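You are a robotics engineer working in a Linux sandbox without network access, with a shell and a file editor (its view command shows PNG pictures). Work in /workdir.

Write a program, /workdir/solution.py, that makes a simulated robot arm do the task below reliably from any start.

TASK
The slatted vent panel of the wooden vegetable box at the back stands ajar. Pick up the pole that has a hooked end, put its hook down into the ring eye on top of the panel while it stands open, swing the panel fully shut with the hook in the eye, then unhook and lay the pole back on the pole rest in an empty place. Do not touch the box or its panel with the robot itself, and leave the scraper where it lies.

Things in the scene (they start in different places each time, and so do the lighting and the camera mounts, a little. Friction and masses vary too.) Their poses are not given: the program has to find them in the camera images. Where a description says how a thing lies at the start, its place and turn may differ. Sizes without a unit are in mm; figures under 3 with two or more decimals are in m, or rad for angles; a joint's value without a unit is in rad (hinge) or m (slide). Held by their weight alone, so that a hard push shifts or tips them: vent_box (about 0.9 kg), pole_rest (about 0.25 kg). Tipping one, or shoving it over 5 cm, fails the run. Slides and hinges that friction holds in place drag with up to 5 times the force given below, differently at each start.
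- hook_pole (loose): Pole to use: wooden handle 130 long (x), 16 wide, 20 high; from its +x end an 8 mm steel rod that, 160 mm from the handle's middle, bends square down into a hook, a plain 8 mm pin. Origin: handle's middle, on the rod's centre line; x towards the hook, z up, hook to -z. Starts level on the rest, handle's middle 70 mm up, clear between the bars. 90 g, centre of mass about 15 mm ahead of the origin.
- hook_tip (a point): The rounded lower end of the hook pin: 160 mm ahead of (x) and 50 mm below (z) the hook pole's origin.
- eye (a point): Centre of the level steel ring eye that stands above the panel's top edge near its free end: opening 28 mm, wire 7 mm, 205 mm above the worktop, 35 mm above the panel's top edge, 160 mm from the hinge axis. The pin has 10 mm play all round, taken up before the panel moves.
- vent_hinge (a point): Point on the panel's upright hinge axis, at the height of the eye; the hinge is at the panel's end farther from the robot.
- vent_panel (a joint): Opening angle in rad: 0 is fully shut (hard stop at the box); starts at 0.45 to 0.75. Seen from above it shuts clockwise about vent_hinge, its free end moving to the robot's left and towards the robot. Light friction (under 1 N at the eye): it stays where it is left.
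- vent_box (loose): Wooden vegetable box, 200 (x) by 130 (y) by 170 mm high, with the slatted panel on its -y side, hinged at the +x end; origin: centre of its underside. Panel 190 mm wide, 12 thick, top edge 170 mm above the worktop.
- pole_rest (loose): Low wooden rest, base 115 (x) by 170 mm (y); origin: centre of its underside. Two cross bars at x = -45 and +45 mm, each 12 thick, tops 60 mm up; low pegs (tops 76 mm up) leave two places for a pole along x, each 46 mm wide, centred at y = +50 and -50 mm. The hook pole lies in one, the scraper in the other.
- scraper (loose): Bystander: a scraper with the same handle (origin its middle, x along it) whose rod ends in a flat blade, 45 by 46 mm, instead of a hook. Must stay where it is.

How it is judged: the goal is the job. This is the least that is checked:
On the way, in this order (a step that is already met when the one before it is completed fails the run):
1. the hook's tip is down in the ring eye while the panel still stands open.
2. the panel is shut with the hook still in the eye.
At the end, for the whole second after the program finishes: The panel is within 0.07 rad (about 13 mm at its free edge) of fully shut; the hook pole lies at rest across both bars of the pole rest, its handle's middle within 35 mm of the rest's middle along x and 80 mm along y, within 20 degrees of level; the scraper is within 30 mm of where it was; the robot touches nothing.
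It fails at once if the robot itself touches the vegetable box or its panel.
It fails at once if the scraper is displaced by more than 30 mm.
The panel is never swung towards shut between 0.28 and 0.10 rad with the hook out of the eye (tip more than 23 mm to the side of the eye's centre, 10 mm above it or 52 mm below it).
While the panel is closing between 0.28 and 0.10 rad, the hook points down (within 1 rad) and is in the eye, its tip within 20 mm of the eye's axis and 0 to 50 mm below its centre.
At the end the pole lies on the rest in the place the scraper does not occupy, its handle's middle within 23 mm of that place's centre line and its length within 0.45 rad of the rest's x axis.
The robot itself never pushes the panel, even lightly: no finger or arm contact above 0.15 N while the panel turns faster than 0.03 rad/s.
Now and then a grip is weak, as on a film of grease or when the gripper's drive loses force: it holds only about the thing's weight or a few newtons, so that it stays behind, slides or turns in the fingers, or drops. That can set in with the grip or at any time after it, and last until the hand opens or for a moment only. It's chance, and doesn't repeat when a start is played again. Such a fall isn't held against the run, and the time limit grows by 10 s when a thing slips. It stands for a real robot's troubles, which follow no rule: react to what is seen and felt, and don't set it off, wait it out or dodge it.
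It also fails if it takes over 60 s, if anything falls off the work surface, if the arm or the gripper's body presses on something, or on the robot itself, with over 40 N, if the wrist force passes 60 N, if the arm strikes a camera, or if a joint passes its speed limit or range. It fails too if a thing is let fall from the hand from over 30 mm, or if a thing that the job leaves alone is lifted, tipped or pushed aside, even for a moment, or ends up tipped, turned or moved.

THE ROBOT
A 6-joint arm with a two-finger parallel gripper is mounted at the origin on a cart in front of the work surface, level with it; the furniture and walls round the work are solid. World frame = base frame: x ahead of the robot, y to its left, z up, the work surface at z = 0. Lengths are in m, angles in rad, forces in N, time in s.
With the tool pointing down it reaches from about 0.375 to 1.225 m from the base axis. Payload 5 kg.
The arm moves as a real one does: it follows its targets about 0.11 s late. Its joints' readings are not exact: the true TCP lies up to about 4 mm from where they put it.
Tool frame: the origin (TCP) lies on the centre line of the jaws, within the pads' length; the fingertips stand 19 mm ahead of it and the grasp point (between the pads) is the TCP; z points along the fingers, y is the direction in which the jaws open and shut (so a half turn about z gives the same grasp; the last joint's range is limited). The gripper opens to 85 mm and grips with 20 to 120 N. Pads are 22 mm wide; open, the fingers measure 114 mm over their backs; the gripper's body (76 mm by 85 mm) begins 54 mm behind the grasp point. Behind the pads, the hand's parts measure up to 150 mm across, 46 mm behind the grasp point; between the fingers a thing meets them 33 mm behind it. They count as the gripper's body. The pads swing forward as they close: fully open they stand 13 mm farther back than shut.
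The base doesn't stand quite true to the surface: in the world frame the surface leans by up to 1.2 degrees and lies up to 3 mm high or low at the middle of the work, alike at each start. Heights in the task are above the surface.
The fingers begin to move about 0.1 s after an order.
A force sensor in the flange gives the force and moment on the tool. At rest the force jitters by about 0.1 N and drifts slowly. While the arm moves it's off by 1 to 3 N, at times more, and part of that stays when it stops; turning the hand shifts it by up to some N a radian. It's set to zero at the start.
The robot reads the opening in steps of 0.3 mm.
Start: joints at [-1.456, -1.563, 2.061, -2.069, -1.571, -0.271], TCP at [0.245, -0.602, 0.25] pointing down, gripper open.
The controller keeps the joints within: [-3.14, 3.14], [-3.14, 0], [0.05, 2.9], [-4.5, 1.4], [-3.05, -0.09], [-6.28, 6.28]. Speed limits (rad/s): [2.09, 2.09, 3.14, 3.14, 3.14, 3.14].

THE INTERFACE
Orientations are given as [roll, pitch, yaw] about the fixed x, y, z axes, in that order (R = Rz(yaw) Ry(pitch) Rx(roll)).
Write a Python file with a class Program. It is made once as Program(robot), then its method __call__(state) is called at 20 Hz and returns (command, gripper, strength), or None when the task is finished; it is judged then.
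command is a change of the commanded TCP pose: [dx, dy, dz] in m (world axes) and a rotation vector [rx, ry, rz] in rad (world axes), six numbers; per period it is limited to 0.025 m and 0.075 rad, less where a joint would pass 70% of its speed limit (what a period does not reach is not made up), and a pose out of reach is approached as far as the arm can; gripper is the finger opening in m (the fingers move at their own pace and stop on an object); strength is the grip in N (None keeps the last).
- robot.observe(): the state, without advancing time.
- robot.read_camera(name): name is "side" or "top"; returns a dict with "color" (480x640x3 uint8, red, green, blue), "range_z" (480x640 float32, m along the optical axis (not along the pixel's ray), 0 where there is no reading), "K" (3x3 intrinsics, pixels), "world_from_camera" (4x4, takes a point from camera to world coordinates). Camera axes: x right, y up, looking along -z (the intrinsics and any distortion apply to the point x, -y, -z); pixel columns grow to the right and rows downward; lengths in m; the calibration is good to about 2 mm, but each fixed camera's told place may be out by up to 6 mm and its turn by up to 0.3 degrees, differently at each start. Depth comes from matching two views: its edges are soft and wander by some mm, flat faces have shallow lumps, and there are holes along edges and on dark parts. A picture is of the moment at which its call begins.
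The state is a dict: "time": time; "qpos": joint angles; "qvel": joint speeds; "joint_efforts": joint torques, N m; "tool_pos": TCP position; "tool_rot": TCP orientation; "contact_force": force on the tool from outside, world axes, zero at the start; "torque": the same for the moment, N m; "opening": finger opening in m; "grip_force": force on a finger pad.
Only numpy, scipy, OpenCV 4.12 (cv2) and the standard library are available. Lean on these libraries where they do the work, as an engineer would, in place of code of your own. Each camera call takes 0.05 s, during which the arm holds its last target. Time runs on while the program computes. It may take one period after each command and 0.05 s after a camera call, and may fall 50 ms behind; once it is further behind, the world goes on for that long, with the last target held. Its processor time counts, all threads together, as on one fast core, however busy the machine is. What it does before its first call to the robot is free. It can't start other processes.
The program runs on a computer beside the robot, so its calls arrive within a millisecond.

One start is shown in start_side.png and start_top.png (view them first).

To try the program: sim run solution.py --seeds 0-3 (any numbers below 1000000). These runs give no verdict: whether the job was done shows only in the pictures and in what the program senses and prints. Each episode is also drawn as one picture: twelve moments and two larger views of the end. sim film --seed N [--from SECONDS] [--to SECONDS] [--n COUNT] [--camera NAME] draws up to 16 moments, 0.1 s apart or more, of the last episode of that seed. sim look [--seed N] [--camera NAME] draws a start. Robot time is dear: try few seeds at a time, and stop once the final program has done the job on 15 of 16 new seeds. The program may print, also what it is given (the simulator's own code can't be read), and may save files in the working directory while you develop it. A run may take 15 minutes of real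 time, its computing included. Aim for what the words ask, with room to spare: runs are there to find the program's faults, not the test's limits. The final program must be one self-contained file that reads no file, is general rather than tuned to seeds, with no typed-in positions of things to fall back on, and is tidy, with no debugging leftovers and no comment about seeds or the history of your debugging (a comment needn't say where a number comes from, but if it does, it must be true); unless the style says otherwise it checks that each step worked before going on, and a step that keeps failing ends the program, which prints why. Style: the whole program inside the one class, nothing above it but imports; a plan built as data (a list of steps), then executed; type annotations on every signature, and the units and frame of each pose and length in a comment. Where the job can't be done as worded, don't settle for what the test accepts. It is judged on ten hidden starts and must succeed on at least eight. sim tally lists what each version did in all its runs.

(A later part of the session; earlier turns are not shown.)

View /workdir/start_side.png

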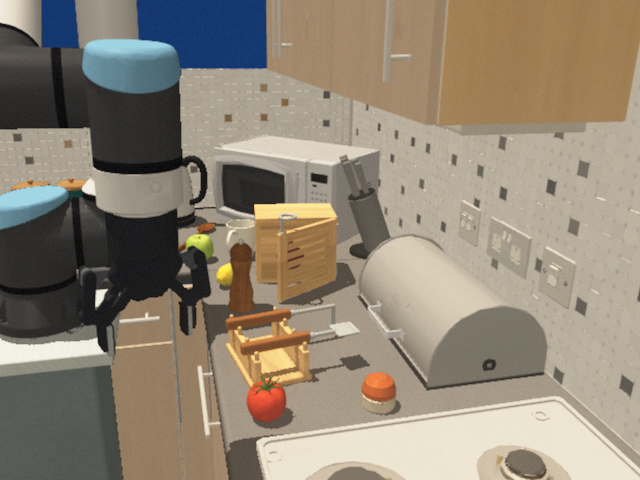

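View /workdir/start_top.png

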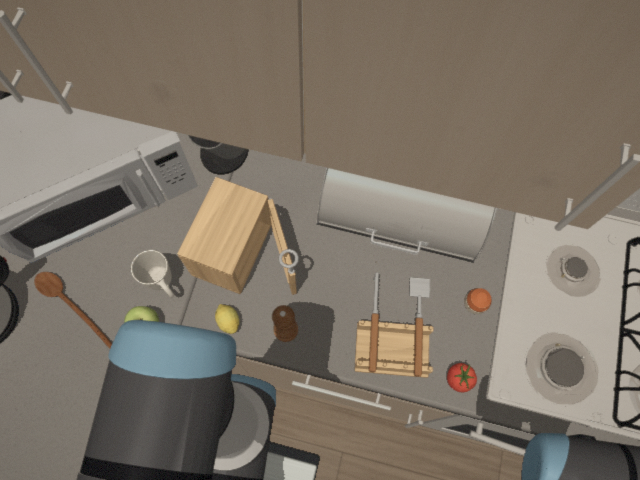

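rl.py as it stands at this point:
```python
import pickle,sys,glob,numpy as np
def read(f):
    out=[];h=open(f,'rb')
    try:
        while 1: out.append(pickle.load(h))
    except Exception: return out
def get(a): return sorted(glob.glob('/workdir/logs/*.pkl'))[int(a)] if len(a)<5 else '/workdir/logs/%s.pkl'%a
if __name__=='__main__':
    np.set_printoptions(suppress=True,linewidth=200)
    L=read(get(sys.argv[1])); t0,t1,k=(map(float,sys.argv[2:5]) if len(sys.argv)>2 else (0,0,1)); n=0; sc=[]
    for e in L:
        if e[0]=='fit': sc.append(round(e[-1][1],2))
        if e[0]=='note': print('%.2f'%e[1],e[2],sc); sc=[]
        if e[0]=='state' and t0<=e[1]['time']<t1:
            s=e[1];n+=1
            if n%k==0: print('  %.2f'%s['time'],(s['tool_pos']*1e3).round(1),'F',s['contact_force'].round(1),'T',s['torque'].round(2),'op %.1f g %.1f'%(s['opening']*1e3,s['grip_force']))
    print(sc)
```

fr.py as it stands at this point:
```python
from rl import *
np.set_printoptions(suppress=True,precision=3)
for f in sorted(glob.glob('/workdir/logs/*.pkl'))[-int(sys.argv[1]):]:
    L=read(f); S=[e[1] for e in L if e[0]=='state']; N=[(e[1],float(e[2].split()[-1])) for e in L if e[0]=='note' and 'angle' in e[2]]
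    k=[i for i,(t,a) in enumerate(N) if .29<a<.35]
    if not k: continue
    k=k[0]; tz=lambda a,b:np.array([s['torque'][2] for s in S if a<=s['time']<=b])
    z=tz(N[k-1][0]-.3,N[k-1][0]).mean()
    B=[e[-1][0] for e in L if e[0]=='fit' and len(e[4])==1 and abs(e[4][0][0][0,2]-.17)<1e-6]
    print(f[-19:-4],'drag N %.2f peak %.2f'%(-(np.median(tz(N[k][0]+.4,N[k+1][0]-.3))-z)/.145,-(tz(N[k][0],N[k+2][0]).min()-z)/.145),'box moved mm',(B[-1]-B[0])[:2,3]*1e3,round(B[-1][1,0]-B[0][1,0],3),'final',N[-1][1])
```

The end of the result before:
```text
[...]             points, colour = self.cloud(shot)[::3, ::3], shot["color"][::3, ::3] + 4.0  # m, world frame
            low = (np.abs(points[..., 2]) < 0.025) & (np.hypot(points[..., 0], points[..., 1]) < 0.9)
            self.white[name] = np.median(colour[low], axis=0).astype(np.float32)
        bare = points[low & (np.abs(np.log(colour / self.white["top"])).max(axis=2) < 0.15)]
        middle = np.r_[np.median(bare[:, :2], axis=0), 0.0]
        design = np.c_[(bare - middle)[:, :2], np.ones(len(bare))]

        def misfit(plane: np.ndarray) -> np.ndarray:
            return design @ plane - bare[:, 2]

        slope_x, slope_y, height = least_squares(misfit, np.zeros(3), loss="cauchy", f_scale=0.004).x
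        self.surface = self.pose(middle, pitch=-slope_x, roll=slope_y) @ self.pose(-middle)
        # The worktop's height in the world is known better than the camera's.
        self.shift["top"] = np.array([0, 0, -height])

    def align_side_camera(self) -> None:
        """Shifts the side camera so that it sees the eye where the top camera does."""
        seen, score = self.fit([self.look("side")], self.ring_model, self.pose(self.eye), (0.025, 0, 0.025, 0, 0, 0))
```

```bash
cd /workdir && cp solution.py v21.py && cat solution.py logwrap.txt > dev.py && sim run dev.py --seeds 310 && python3 rl.py -1 8.5 14 2 | head -110
```

```text
seed 310: stopped at 70.00 s: out of time (70.0 s, 1.84 s of it while the program computed)
  peaks (forces smoothed over 0.04 s; joint_speed as a share of its limit): {'wrist_N': 18.89, 'joint_speed': 0.38}
  printed:
    /workdir/logs/1799223734_6c4d.pkl
    7.3 s, hook in: the grip has gone weak
    15.6 s, check result: the panel is still open
    26.6 s, swing shut: the eye is not in sight
    37.6 s, check result: the panel is still open
    43.8 s, hook in: the grip has gone weak
    52.2 s, check result: the panel is still open
    63.8 s, swing shut: the eye is not in sight
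seed 310 drawn, picture: /workdir/pics/film_89_310.png
1 run
0.05 eye [553.3  30.8 205. ] angle 0.504 [0.77, 0.9, 0.9, 0.14]
0.05 scene box [0.604 0.178] rest [ 0.416 -0.253] pole [ 0.419 -0.303] [0.76, 0.66, 0.52, 0.68, 0.78, 0.08]
5.62 held [-14.2   0.    4. ] [0.    0.002 0.   ] tipoff [  25.7 -322.2 -146.4] [0.68]
  8.57 [ 429.2 -306.7  273.9] F [-4.8  0.5 -0.4] T [-0.03  0.01  0.2 ] op 14.1 g 117.0
  8.68 [ 429.4 -306.5  262.9] F [-4.4  1.2  0.2] T [-0.01 -0.02  0.21] op 14.1 g 117.0
  8.78 [ 429.6 -306.3  248.3] F [-4.8  0.8 -0.6] T [-0.02  0.    0.18] op 14.1 g 117.0
  8.88 [ 429.9 -306.   231.1] F [-6.3  1.9 -1.4] T [-0.02  0.    0.21] op 14.1 g 117.0
  8.97 [ 430.2 -305.7  212.3] F [-5.6  3.   0.5] T [-0.02  0.    0.22] op 14.1 g 117.0
  9.07 [ 430.5 -305.3  193.2] F [-5.6  1.2 -0.5] T [-0.02 -0.    0.21] op 14.1 g 117.0
  9.18 [ 430.7 -305.   175. ] F [-4.5  1.2 -1.7] T [-0.03  0.    0.21] op 14.1 g 117.0
  9.28 [ 430.9 -304.6  158.7] F [-5.1  0.3 -0.4] T [-0.02  0.01  0.2 ] op 14.1 g 117.0
  9.38 [ 431.1 -304.4  145.5] F [-5.8  2.2 -1.3] T [-0.02  0.    0.21] op 14.1 g 117.0
  9.47 [ 431.2 -304.2  136.1] F [-4.5  0.3 -1.8] T [-0.02 -0.    0.21] op 14.1 g 117.0
  9.57 [ 431.2 -304.   131.2] F [-5.2  1.2 -1.6] T [-0.02 -0.    0.21] op 14.1 g 117.0
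  9.68 [ 431.3 -304.   129.8] F [-5.   1.1 -0.6] T [-0.01 -0.    0.22] op 14.1 g 117.0
9.72 held [-14.6   0.   -0.5] [ 0.    -0.017 -0.   ] tipoff [  25.9 -321.9 -116.8] [0.68]
  9.82 [ 431.4 -304.1  129.7] F [-5.1  1.8 -0.8] T [-0.02  0.    0.21] op 14.1 g 117.0
  9.93 [ 431.5 -304.2  128.9] F [-5.1  1.4  0.1] T [-0.03  0.01  0.21] op 14.1 g 117.0
  10.03 [ 431.6 -304.2  125.8] F [-5.5  1.7 -1. ] T [-0.01 -0.    0.22] op 14.1 g 117.0
  10.12 [ 431.7 -304.1  119.9] F [-4.5  0.9 -0.2] T [-0.02 -0.    0.2 ] op 14.1 g 117.0
  10.22 [ 431.9 -303.9  111.9] F [-4.4  1.5 -0.6] T [-0.02 -0.01  0.21] op 14.1 g 117.0
  10.32 [ 432.1 -303.7  102.6] F [-4.9  1.  -0.9] T [-0.01 -0.01  0.19] op 14.1 g 117.0
  10.43 [ 432.3 -303.5   93. ] F [-4.3  1.3 -0.9] T [-0.02 -0.02  0.21] op 14.1 g 117.0
  10.53 [ 432.5 -303.3   84.1] F [-5.   1.8 -1.7] T [-0.02 -0.01  0.22] op 14.1 g 117.0
  10.62 [ 432.6 -303.2   76.9] F [-5.3  1.1 -0.6] T [-0.02 -0.01  0.21] op 14.1 g 117.0
  10.72 [ 432.7 -303.1   72.3] F [-4.9  1.  -0.6] T [-0.02 -0.01  0.21] op 14.1 g 117.0
  10.82 [ 432.7 -303.    70.3] F [-5.2  1.1 -0.9] T [-0.02 -0.02  0.2 ] op 14.1 g 117.0
  10.93 [ 432.8 -303.1   70. ] F [-4.7  1.4 -0.4] T [-0.02 -0.02  0.21] op 14.1 g 117.0
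  11.03 [ 432.8 -303.1   69.8] F [-5.1  1.4 -0.6] T [-0.02 -0.02  0.2 ] op 14.1 g 117.0
  11.12 [ 432.8 -303.1   69.5] F [-5.1  1.  -0.5] T [-0.01 -0.    0.21] op 14.1 g 117.0
  11.22 [ 432.9 -303.1   69. ] F [-5.2  1.3 -0.4] T [-0.02 -0.01  0.21] op 14.1 g 117.0
  11.32 [ 432.9 -303.1   68.4] F [-5.5  1.9 -0.6] T [-0.02 -0.01  0.22] op 14.1 g 117.0
  11.43 [ 432.9 -303.1   67.5] F [-5.1  1.6 -0.9] T [-0.02 -0.01  0.22] op 14.1 g 117.0
  11.53 [ 432.9 -303.    66.6] F [-4.4  0.9 -0.2] T [-0.01 -0.01  0.2 ] op 14.1 g 117.0
  11.62 [ 432.9 -303.    65.5] F [-5.1  1.7 -0.6] T [-0.01 -0.01  0.21] op 14.1 g 117.0
  11.72 [ 432.9 -303.    64.4] F [-4.9  1.6 -0. ] T [-0.02 -0.    0.2 ] op 14.1 g 117.0
  11.82 [ 432.9 -303.    63.2] F [-5.   2.  -0.5] T [-0.02 -0.01  0.21] op 14.1 g 117.0
  11.93 [ 433.2 -303.3   62.5] F [-7.3  4.2 16. ] T [0.73 0.81 0.23] op 14.1 g 119.9
  12.03 [ 433.1 -303.3   62.7] F [-4.6  0.9  2.5] T [-0.16  0.06  0.24] op 14.1 g 118.0
  12.12 [ 433.1 -303.2   62.8] F [-4.5  0.8  1.7] T [-0.15  0.06  0.22] op 14.1 g 117.9
  12.22 [ 433.  -303.1   62.8] F [-4.1  0.8  1.4] T [-0.15  0.05  0.23] op 14.1 g 117.9
  12.32 [ 433.  -303.    62.7] F [-4.7  1.8  0.5] T [-0.03  0.    0.19] op 27.5 g 0.0
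  12.43 [ 433.  -303.    62.7] F [-4.5  1.3  0.4] T [-0.02  0.01  0.2 ] op 42.4 g 0.0
  12.53 [ 433.  -303.    62.7] F [-4.6  1.4  0.3] T [-0.02  0.    0.2 ] op 50.0 g 0.0
  12.62 [ 433.  -303.    62.7] F [-4.7  1.4  0.4] T [-0.03  0.    0.19] op 50.0 g 0.0
  12.72 [ 432.9 -303.    63.2] F [-4.4  1.5 -0.6] T [-0.04  0.03  0.2 ] op 50.0 g 0.0
  12.82 [ 432.7 -302.9   68.7] F [-4.4  1.4 -1.9] T [-0.05  0.03  0.19] op 50.0 g 0.0
  12.93 [ 432.5 -303.2   82.5] F [-5.   3.  -3.1] T [-0.04  0.03  0.2 ] op 50.0 g 0.0
  13.03 [ 432.2 -303.7  104.2] F [-4.3  0.6 -1. ] T [-0.04  0.02  0.21] op 50.0 g 0.0
  13.12 [ 431.9 -304.4  132. ] F [-5.5 -0.7 -0.4] T [-0.04  0.02  0.21] op 50.0 g 0.0
  13.22 [ 431.6 -305.1  163.6] F [-5.5  0.8 -1.6] T [-0.06  0.04  0.18] op 50.0 g 0.0
  13.32 [ 431.1 -305.7  196. ] F [-4.7 -0.6  0.5] T [-0.04  0.02  0.2 ] op 50.0 g 0.0
  13.43 [ 430.7 -306.2  226.4] F [-5.1  0.5  0.6] T [-0.04  0.03  0.2 ] op 50.0 g 0.0
  13.53 [ 430.2 -306.6  252. ] F [-4.5  0.9  0.8] T [-0.05  0.03  0.18] op 50.0 g 0.0
  13.62 [ 429.9 -306.8  270.7] F [-6.   1.4  0. ] T [-0.04  0.03  0.2 ] op 50.0 g 0.0
  13.72 [ 429.7 -306.9  280.7] F [-5.1  1.2  0.3] T [-0.05  0.03  0.2 ] op 50.0 g 0.0
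  13.82 [ 429.5 -306.9  283.4] F [-5.7  1.6  0.1] T [0.   0.03 0.21] op 50.0 g 0.0
  13.93 [ 429.4 -309.1  283.6] F [-4.6  3.2  0.4] T [0.12 0.03 0.21] op 50.0 g 0.0
15.60 eye [553.3  30.7 205. ] angle 0.505 [0.67, 0.75, 0.75, 0.51, 0.74, 0.23, 0.08, 0.28, 0.75, 0.63, 0.09, 0.77, 0.24, 0.26, 0.29, 0.9, 0.9, 0.14, 0.04]
20.27 held [-14.7  -3.    4.5] [0.    0.002 0.   ] tipoff [  24.2 -324.5 -144.8] [0.67]
23.18 held [-12.1   0.    4.2] [-0.    -0.009 -0.009] tipoff [ 3.3  0.8 31.4] [0.7]
23.77 held [-10.2   0.5   4. ] [-0.    -0.01  -0.008] tipoff [ 1.9  0.3 13.9] [0.72]
25.18 held [-10.8   0.3   3.6] [-0.    -0.    -0.008] tipoff [ -1.1   0.1 -22. ] [0.83]
25.18 eye [553.9  30.9 205. ] angle 0.506 [0.78, 0.77, 0.77]
26.58 held [-10.4  -0.2   4. ] [-0.    -0.008 -0.007] tipoff [-12.2  35.4 -18.5] [0.78]
26.88 held [-10.7  -1.    4.4] [-0.    -0.006 -0.002] tipoff [-12.6  35.6 -18.4] [0.3, 0.18, 0.26, 0.78]
26.88 eye [541.1  56.7 205. ] angle 0.445 [0.53, 0.24, 0.87]
28.57 held [-9.9 -1.1  4.2] [-0.    -0.005  0.002] tipoff [ 1.   0.4 34.7] [0.75]
28.57 eye [541.5  57.5 205. ] angle 0.441 [0.78, 0.84, 0.84]
31.60 held [-13.6  -1.1   3.2] [-0.    -0.009  0.   ] tipoff [  34.2 -348.9 -114.8] [0.7]
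37.57 eye [541.5  56.7 205. ] angle 0.500 [0.67, 0.76, 0.75, 0.5, 0.76, 0.22, 0.08, 0.26, 0.76, 0.65, 0.1, 0.78, 0.27, 0.29, 0.24, 0.93, 0.93, 0.16, 0.04]
42.25 held [-13.5  -2.8   4.7] [-0.     0.004 -0.   ] tipoff [  37.7 -350.1 -145.3] [0.67]
43.90 held [-14.6  -2.8   4.8] [ 0.     0.012 -0.   ] tipoff [  33.8 -324.8   37.7] [0.84]
52.24 eye [541.4  56.8 205. ] angle 0.500 [0.66, 0.77, 0.76, 0.49, 0.76, 0.21, 0.1, 0.24, 0.76, 0.65, 0.08, 0.78, 0.25, 0.29, 0.28, 0.92, 0.93, 0.16, 0.04]
56.90 held [-13.7  -3.    7.9] [ 0.     0.034 -0.   ] tipoff [  36.9 -348.1 -146.6] [0.7]
60.30 held [-11.3  -1.5   4.6] [ 0.    -0.001  0.001] tipoff [ 4.3  0.8 32.3] [0.76]
61.00 held [-11.5   1.1   4. ] [ 0.    -0.008 -0.013] tipoff [ 0.1  0.3 14.5] [0.77]
62.45 held [-10.1  -0.8   4.4] [-0.    -0.006 -0.003] tipoff [  1.2  -0.5 -20. ] [0.81]
62.45 eye [541.   55.8 205. ] angle 0.505 [0.77, 0.75, 0.75]
63.81 held [-10.3   0.3   4.1] [-0.    -0.008 -0.007] tipoff [ -9.2  37.7 -20.1] [0.82]
64.08 held [-10.4   0.2   4.2] [ 0.    -0.007 -0.009] tipoff [ -9.5  37.3 -20.2] [0.33, 0.2, 0.41, 0.84]
64.08 eye [531.5  83.6 205. ] angle 0.450 [0.48, 0.18, 0.88]
65.77 held [-10.5   0.1   4.3] [-0.    -0.002 -0.001] tipoff [ 0.   1.2 34.4] [0.83]
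65.77 eye [531.4  82.5 205. ] angle 0.456 [0.75, 0.83, 0.83]
68.89 held [-13.8   0.1   2.8] [-0.    -0.007  0.   ] tipoff [  44.4 -374.  -115.4] [0.7]
[]
```

```bash
cd /workdir && python3 rl.py -1 24.6 27.2 1 | grep -v "^[0-9]" | head -60; echo; python3 rl.py -1 62.2 64.2 1 | grep -v "^[0-9]" | head -60; python3 fr.py 60
```

```text
  24.62 [402.9  57.4 241.1] F [-4.2  1.1 -0.1] T [-0.02 -0.01  0.13] op 15.0 g 78.0
  24.68 [402.8  57.4 238.9] F [-4.2  1.8 -0.8] T [-0.03  0.    0.14] op 15.0 g 78.0
  24.73 [402.7  57.4 236.8] F [-4.2  1.3 -1.5] T [-0.04  0.03  0.12] op 15.0 g 78.0
  24.77 [402.7  57.5 234.9] F [-4.1  2.2 -0.1] T [-0.03  0.    0.13] op 15.0 g 78.0
  24.82 [402.6  57.5 233.1] F [-3.   1.6 -1.1] T [-0.03 -0.    0.14] op 15.0 g 78.0
  24.88 [402.5  57.5 231.7] F [-2.9  2.2 -0.5] T [-0.04  0.01  0.14] op 15.0 g 78.0
  24.93 [402.4  57.5 230.5] F [-3.5  1.9 -0.7] T [-0.03  0.01  0.15] op 15.0 g 78.0
  24.98 [402.4  57.5 229.7] F [-3.7  1.7 -1.1] T [-0.03  0.    0.15] op 15.0 g 78.0
  25.02 [402.4  57.5 229.1] F [-3.8  1.2 -0.8] T [-0.03  0.01  0.14] op 15.0 g 78.0
  25.07 [402.4  57.5 228.9] F [-3.7  1.3 -0.8] T [-0.03  0.01  0.15] op 15.0 g 78.0
  25.12 [402.4  57.5 228.7] F [-3.9  1.6 -0.4] T [-0.03  0.01  0.15] op 15.0 g 78.0
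  25.18 [402.4  57.5 228.7] F [-4.   1.7 -0.6] T [-0.03  0.    0.13] op 15.0 g 78.0
  25.43 [402.4  57.5 228.7] F [-3.6  1.4 -0.5] T [-0.04  0.01  0.14] op 15.0 g 78.0
  25.48 [402.3  57.7 228.7] F [-3.9  1.2 -0.5] T [-0.06 -0.01  0.14] op 15.0 g 78.0
  25.53 [402.2  58.  228.8] F [-3.4  1.2 -1.1] T [-0.07  0.    0.14] op 15.0 g 78.0
  25.58 [401.9  58.6 228.8] F [-4.1  0.8 -1. ] T [-0.07 -0.    0.13] op 15.0 g 78.0
  25.63 [401.5  59.6 228.9] F [-4.   1.  -0.6] T [-0.08  0.01  0.12] op 15.0 g 78.0
  25.68 [400.9  61.  228.9] F [-3.7  0.9 -0.8] T [-0.07  0.02  0.12] op 15.0 g 78.0
  25.73 [400.2  62.7 229. ] F [-3.9  1.4 -0.8] T [-0.07  0.03  0.13] op 15.0 g 78.0
  25.78 [399.4  64.8 229.2] F [-4.2  1.1 -1.4] T [-0.06  0.02  0.12] op 15.0 g 78.0
  25.83 [398.6  67.1 229.3] F [-3.5 -1.1 -1.2] T [-0.61 -0.17 -0.15] op 15.0 g 78.0
  25.88 [397.7  69.5 229.5] F [-3.5  0.  -0.9] T [-0.45 -0.08 -0.08] op 15.0 g 78.0
  25.93 [396.8  72.2 229.7] F [-3.5 -0.8 -0.4] T [-0.55  0.12 -0.15] op 15.0 g 78.0
  25.98 [395.9  75.  229.8] F [-4.  -0.5 -0.9] T [-0.54  0.14 -0.16] op 15.0 g 78.0
  26.03 [395.   77.8 230. ] F [-3.8 -0.5 -0.6] T [-0.51  0.13 -0.15] op 15.0 g 78.0
  26.08 [394.3  80.5 230.2] F [-3.8 -0.6 -1.3] T [-0.51  0.16 -0.15] op 15.0 g 78.0
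  26.13 [393.6  83.1 230.4] F [-3.5  0.1 -1.3] T [-0.49  0.16 -0.13] op 15.0 g 78.0
  26.18 [393.   85.6 230.5] F [-3.3 -0.5 -1.8] T [-0.47  0.15 -0.13] op 15.0 g 78.0
  26.23 [392.5  87.7 230.6] F [-3.6 -0.7 -2.3] T [-0.47  0.18 -0.12] op 15.0 g 78.0
  26.28 [392.   89.6 230.7] F [-4.2  0.1 -1.7] T [-0.46  0.17 -0.12] op 15.0 g 78.0
  26.33 [391.7  91.2 230.8] F [-4.1 -0.1 -2.4] T [-0.46  0.19 -0.12] op 15.0 g 78.0
  26.38 [391.5  92.3 230.9] F [-4.2 -0.3 -2.6] T [-0.47  0.2  -0.12] op 15.0 g 78.0
  26.43 [391.3  93.  231. ] F [-4.4 -0.6 -2. ] T [-0.48  0.19 -0.13] op 15.0 g 78.0
  26.48 [391.3  93.4 231. ] F [-4.2 -0.5 -1.7] T [-0.5   0.19 -0.13] op 15.0 g 78.0
  26.53 [391.2  93.5 231. ] F [-4.1 -0.2 -1.3] T [-0.52  0.19 -0.13] op 15.0 g 78.0
  26.58 [391.2  93.6 231. ] F [-4.5 -0.6 -1.4] T [-0.53  0.19 -0.13] op 15.0 g 78.0
  26.83 [391.2  93.6 231. ] F [-4.4 -0.9 -1.7] T [-0.53  0.19 -0.13] op 15.0 g 78.0
  26.88 [391.2  93.6 231. ] F [-3.9 -0.7 -1.4] T [-0.52  0.18 -0.13] op 15.0 g 78.0
  27.12 [391.2  93.6 231. ] F [-3.8 -0.  -1.6] T [-0.48  0.18 -0.11] op 15.0 g 78.0
  27.18 [391.2  93.4 231. ] F [-4.1  0.4 -1.5] T [-0.28  0.13 -0.03] op 15.0 g 78.0
[]

  62.20 [391.9  83.5 231. ] F [-3.7  0.9 -0.6] T [-0.03  0.01  0.15] op 15.0 g 77.9
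  62.25 [391.9  83.5 230.1] F [-3.8  1.7 -1.3] T [-0.03  0.01  0.13] op 15.0 g 77.9
  62.30 [391.9  83.5 229.6] F [-3.5  1.5 -0.6] T [-0.04  0.02  0.13] op 15.0 g 77.9
  62.35 [391.9  83.5 229.3] F [-3.5  1.2 -1. ] T [-0.04  0.02  0.12] op 15.0 g 77.9
  62.40 [391.9  83.5 229.2] F [-3.6  1.2 -0.6] T [-0.03  0.01  0.13] op 15.0 g 77.9
  62.45 [391.9  83.5 229.2] F [-3.7  1.3 -0.6] T [-0.04  0.01  0.13] op 15.0 g 77.9
  62.66 [391.9  83.5 229.2] F [-3.8  1.5 -0.3] T [-0.04  0.    0.13] op 15.0 g 77.9
  62.71 [391.9  83.6 229.2] F [-4.   1.  -0.2] T [-0.05 -0.    0.13] op 15.0 g 77.9
  62.76 [391.7  84.  229.2] F [-3.7  1.5 -0.3] T [-0.07 -0.    0.13] op 15.0 g 77.9
  62.81 [391.5  84.6 229.2] F [-3.8  0.8 -0.5] T [-0.07 -0.01  0.12] op 15.0 g 77.9
  62.86 [391.   85.7 229.2] F [-3.3  0.4 -1. ] T [-0.07  0.01  0.12] op 15.0 g 77.9
  62.91 [390.5  87.1 229.2] F [-3.3  0.9 -0.6] T [-0.06  0.01  0.12] op 15.0 g 77.9
  62.96 [389.8  88.9 229.2] F [-3.7  0.3 -0.9] T [-0.07  0.02  0.1 ] op 15.0 g 77.9
  63.01 [389.   91.  229.2] F [-3.5  1.1 -1. ] T [-0.07  0.03  0.11] op 15.0 g 77.9
  63.06 [388.1  93.3 229.2] F [-2.8 -1.  -1.2] T [-0.61 -0.18 -0.15] op 15.0 g 78.0
  63.11 [387.3  95.8 229.3] F [-4.  -0.9 -0.6] T [-0.53  0.   -0.12] op 15.0 g 77.9
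  63.16 [386.4  98.6 229.3] F [-4.1 -0.8 -0.2] T [-0.55  0.16 -0.14] op 15.0 g 77.9
  63.21 [385.5 101.4 229.3] F [-3.6  0.1 -0.8] T [-0.54  0.15 -0.13] op 15.0 g 77.9
  63.26 [384.7 104.2 229.3] F [-4.  -0.4 -0.2] T [-0.52  0.16 -0.14] op 15.0 g 77.9
  63.31 [383.9 107.  229.3] F [-3.4 -0.3 -1. ] T [-0.51  0.18 -0.14] op 15.0 g 77.9
  63.36 [383.3 109.7 229.4] F [-3.6 -0.4 -1.5] T [-0.48  0.18 -0.15] op 15.0 g 77.9
  63.41 [382.7 112.1 229.4] F [-4.4 -0.4 -1.3] T [-0.48  0.19 -0.13] op 15.0 g 77.9
  63.46 [382.2 114.3 229.4] F [-4.6  0.  -1.1] T [-0.47  0.18 -0.13] op 15.0 g 77.9
  63.51 [381.8 116.2 229.4] F [-4.6  0.3 -1. ] T [-0.47  0.18 -0.11] op 15.0 g 77.9
  63.56 [381.5 117.8 229.5] F [-4.7 -0.8 -0.8] T [-0.45  0.19 -0.13] op 15.0 g 77.9
  63.61 [381.3 118.9 229.5] F [-4.4 -0.6 -0.5] T [-0.45  0.19 -0.13] op 15.0 g 77.9
  63.66 [381.2 119.6 229.5] F [-4.4 -0.7 -1.6] T [-0.47  0.2  -0.14] op 15.0 g 77.9
  63.71 [381.1 120.  229.5] F [-4.4 -0.5 -1.1] T [-0.5   0.2  -0.15] op 15.0 g 77.9
  63.76 [381.1 120.2 229.5] F [-4.2 -0.7 -1. ] T [-0.52  0.2  -0.15] op 15.0 g 77.9
  63.81 [381.1 120.2 229.5] F [-3.9 -1.  -1.2] T [-0.53  0.2  -0.15] op 15.0 g 77.9
  64.03 [381.1 120.3 229.5] F [-4.2 -0.6 -1.3] T [-0.52  0.2  -0.15] op 15.0 g 77.9
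  64.08 [381.1 120.3 229.5] F [-4.  -0.7 -1.2] T [-0.53  0.2  -0.15] op 15.0 g 77.9
[]
1799219572_f6e3 drag N 0.80 peak 0.89 box moved mm [0. 0.] 0.0 final 0.005
1799220748_90c4 drag N 1.48 peak 1.58 box moved mm [-0.211  1.887] -0.005 final 0.012
1799220748_ef1d drag N 0.45 peak 0.55 box moved mm [0.06  1.217] -0.004 final -0.002
1799221016_59aa drag N 1.02 peak 1.93 box moved mm [0.035 0.886] 0.003 final 0.0
1799221436_c9ee drag N 0.99 peak 1.67 box moved mm [0.104 1.054] 0.004 final -0.002
1799221437_3de7 drag N 0.86 peak 0.97 box moved mm [0.018 0.887] 0.004 final 0.001
1799221936_464b drag N 0.53 peak 0.60 box moved mm [0.298 0.957] 0.002 final 0.001
1799221936_6007 drag N 1.29 peak 1.36 box moved mm [0.08  1.318] -0.004 final 0.005
1799221936_8f12 drag N 0.82 peak 1.66 box moved mm [-0.039  0.213] 0.009 final -0.004
1799221936_cd81 drag N 1.34 peak 1.42 box moved mm [0.237 1.129] 0.001 final 0.004
1799222851_7b81 drag N 1.09 peak 1.26 box moved mm [0.106 0.833] 0.005 final -0.002
```

```bash
cd /workdir && md5sum solution.py && rm -f v21.py && sim tally | tail -3
```

```text
b09b05232b86490aa4067ab36038153b  solution.py
version 20, dev.py: 1 runs, on seeds 210; peak wrist force 23 N, highest fall 0 mm, largest shift of a thing to be left alone 0 mm
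version 21, solution.py as it stands: 16 runs, on seeds 300-315; peak wrist force 28 N, highest fall 0 mm, largest shift of a thing to be left alone 0 mm
version 22, dev.py: 1 runs, on seeds 310; peak wrist force 19 N, highest fall 0 mm, largest shift of a thing to be left alone 0 mm
```

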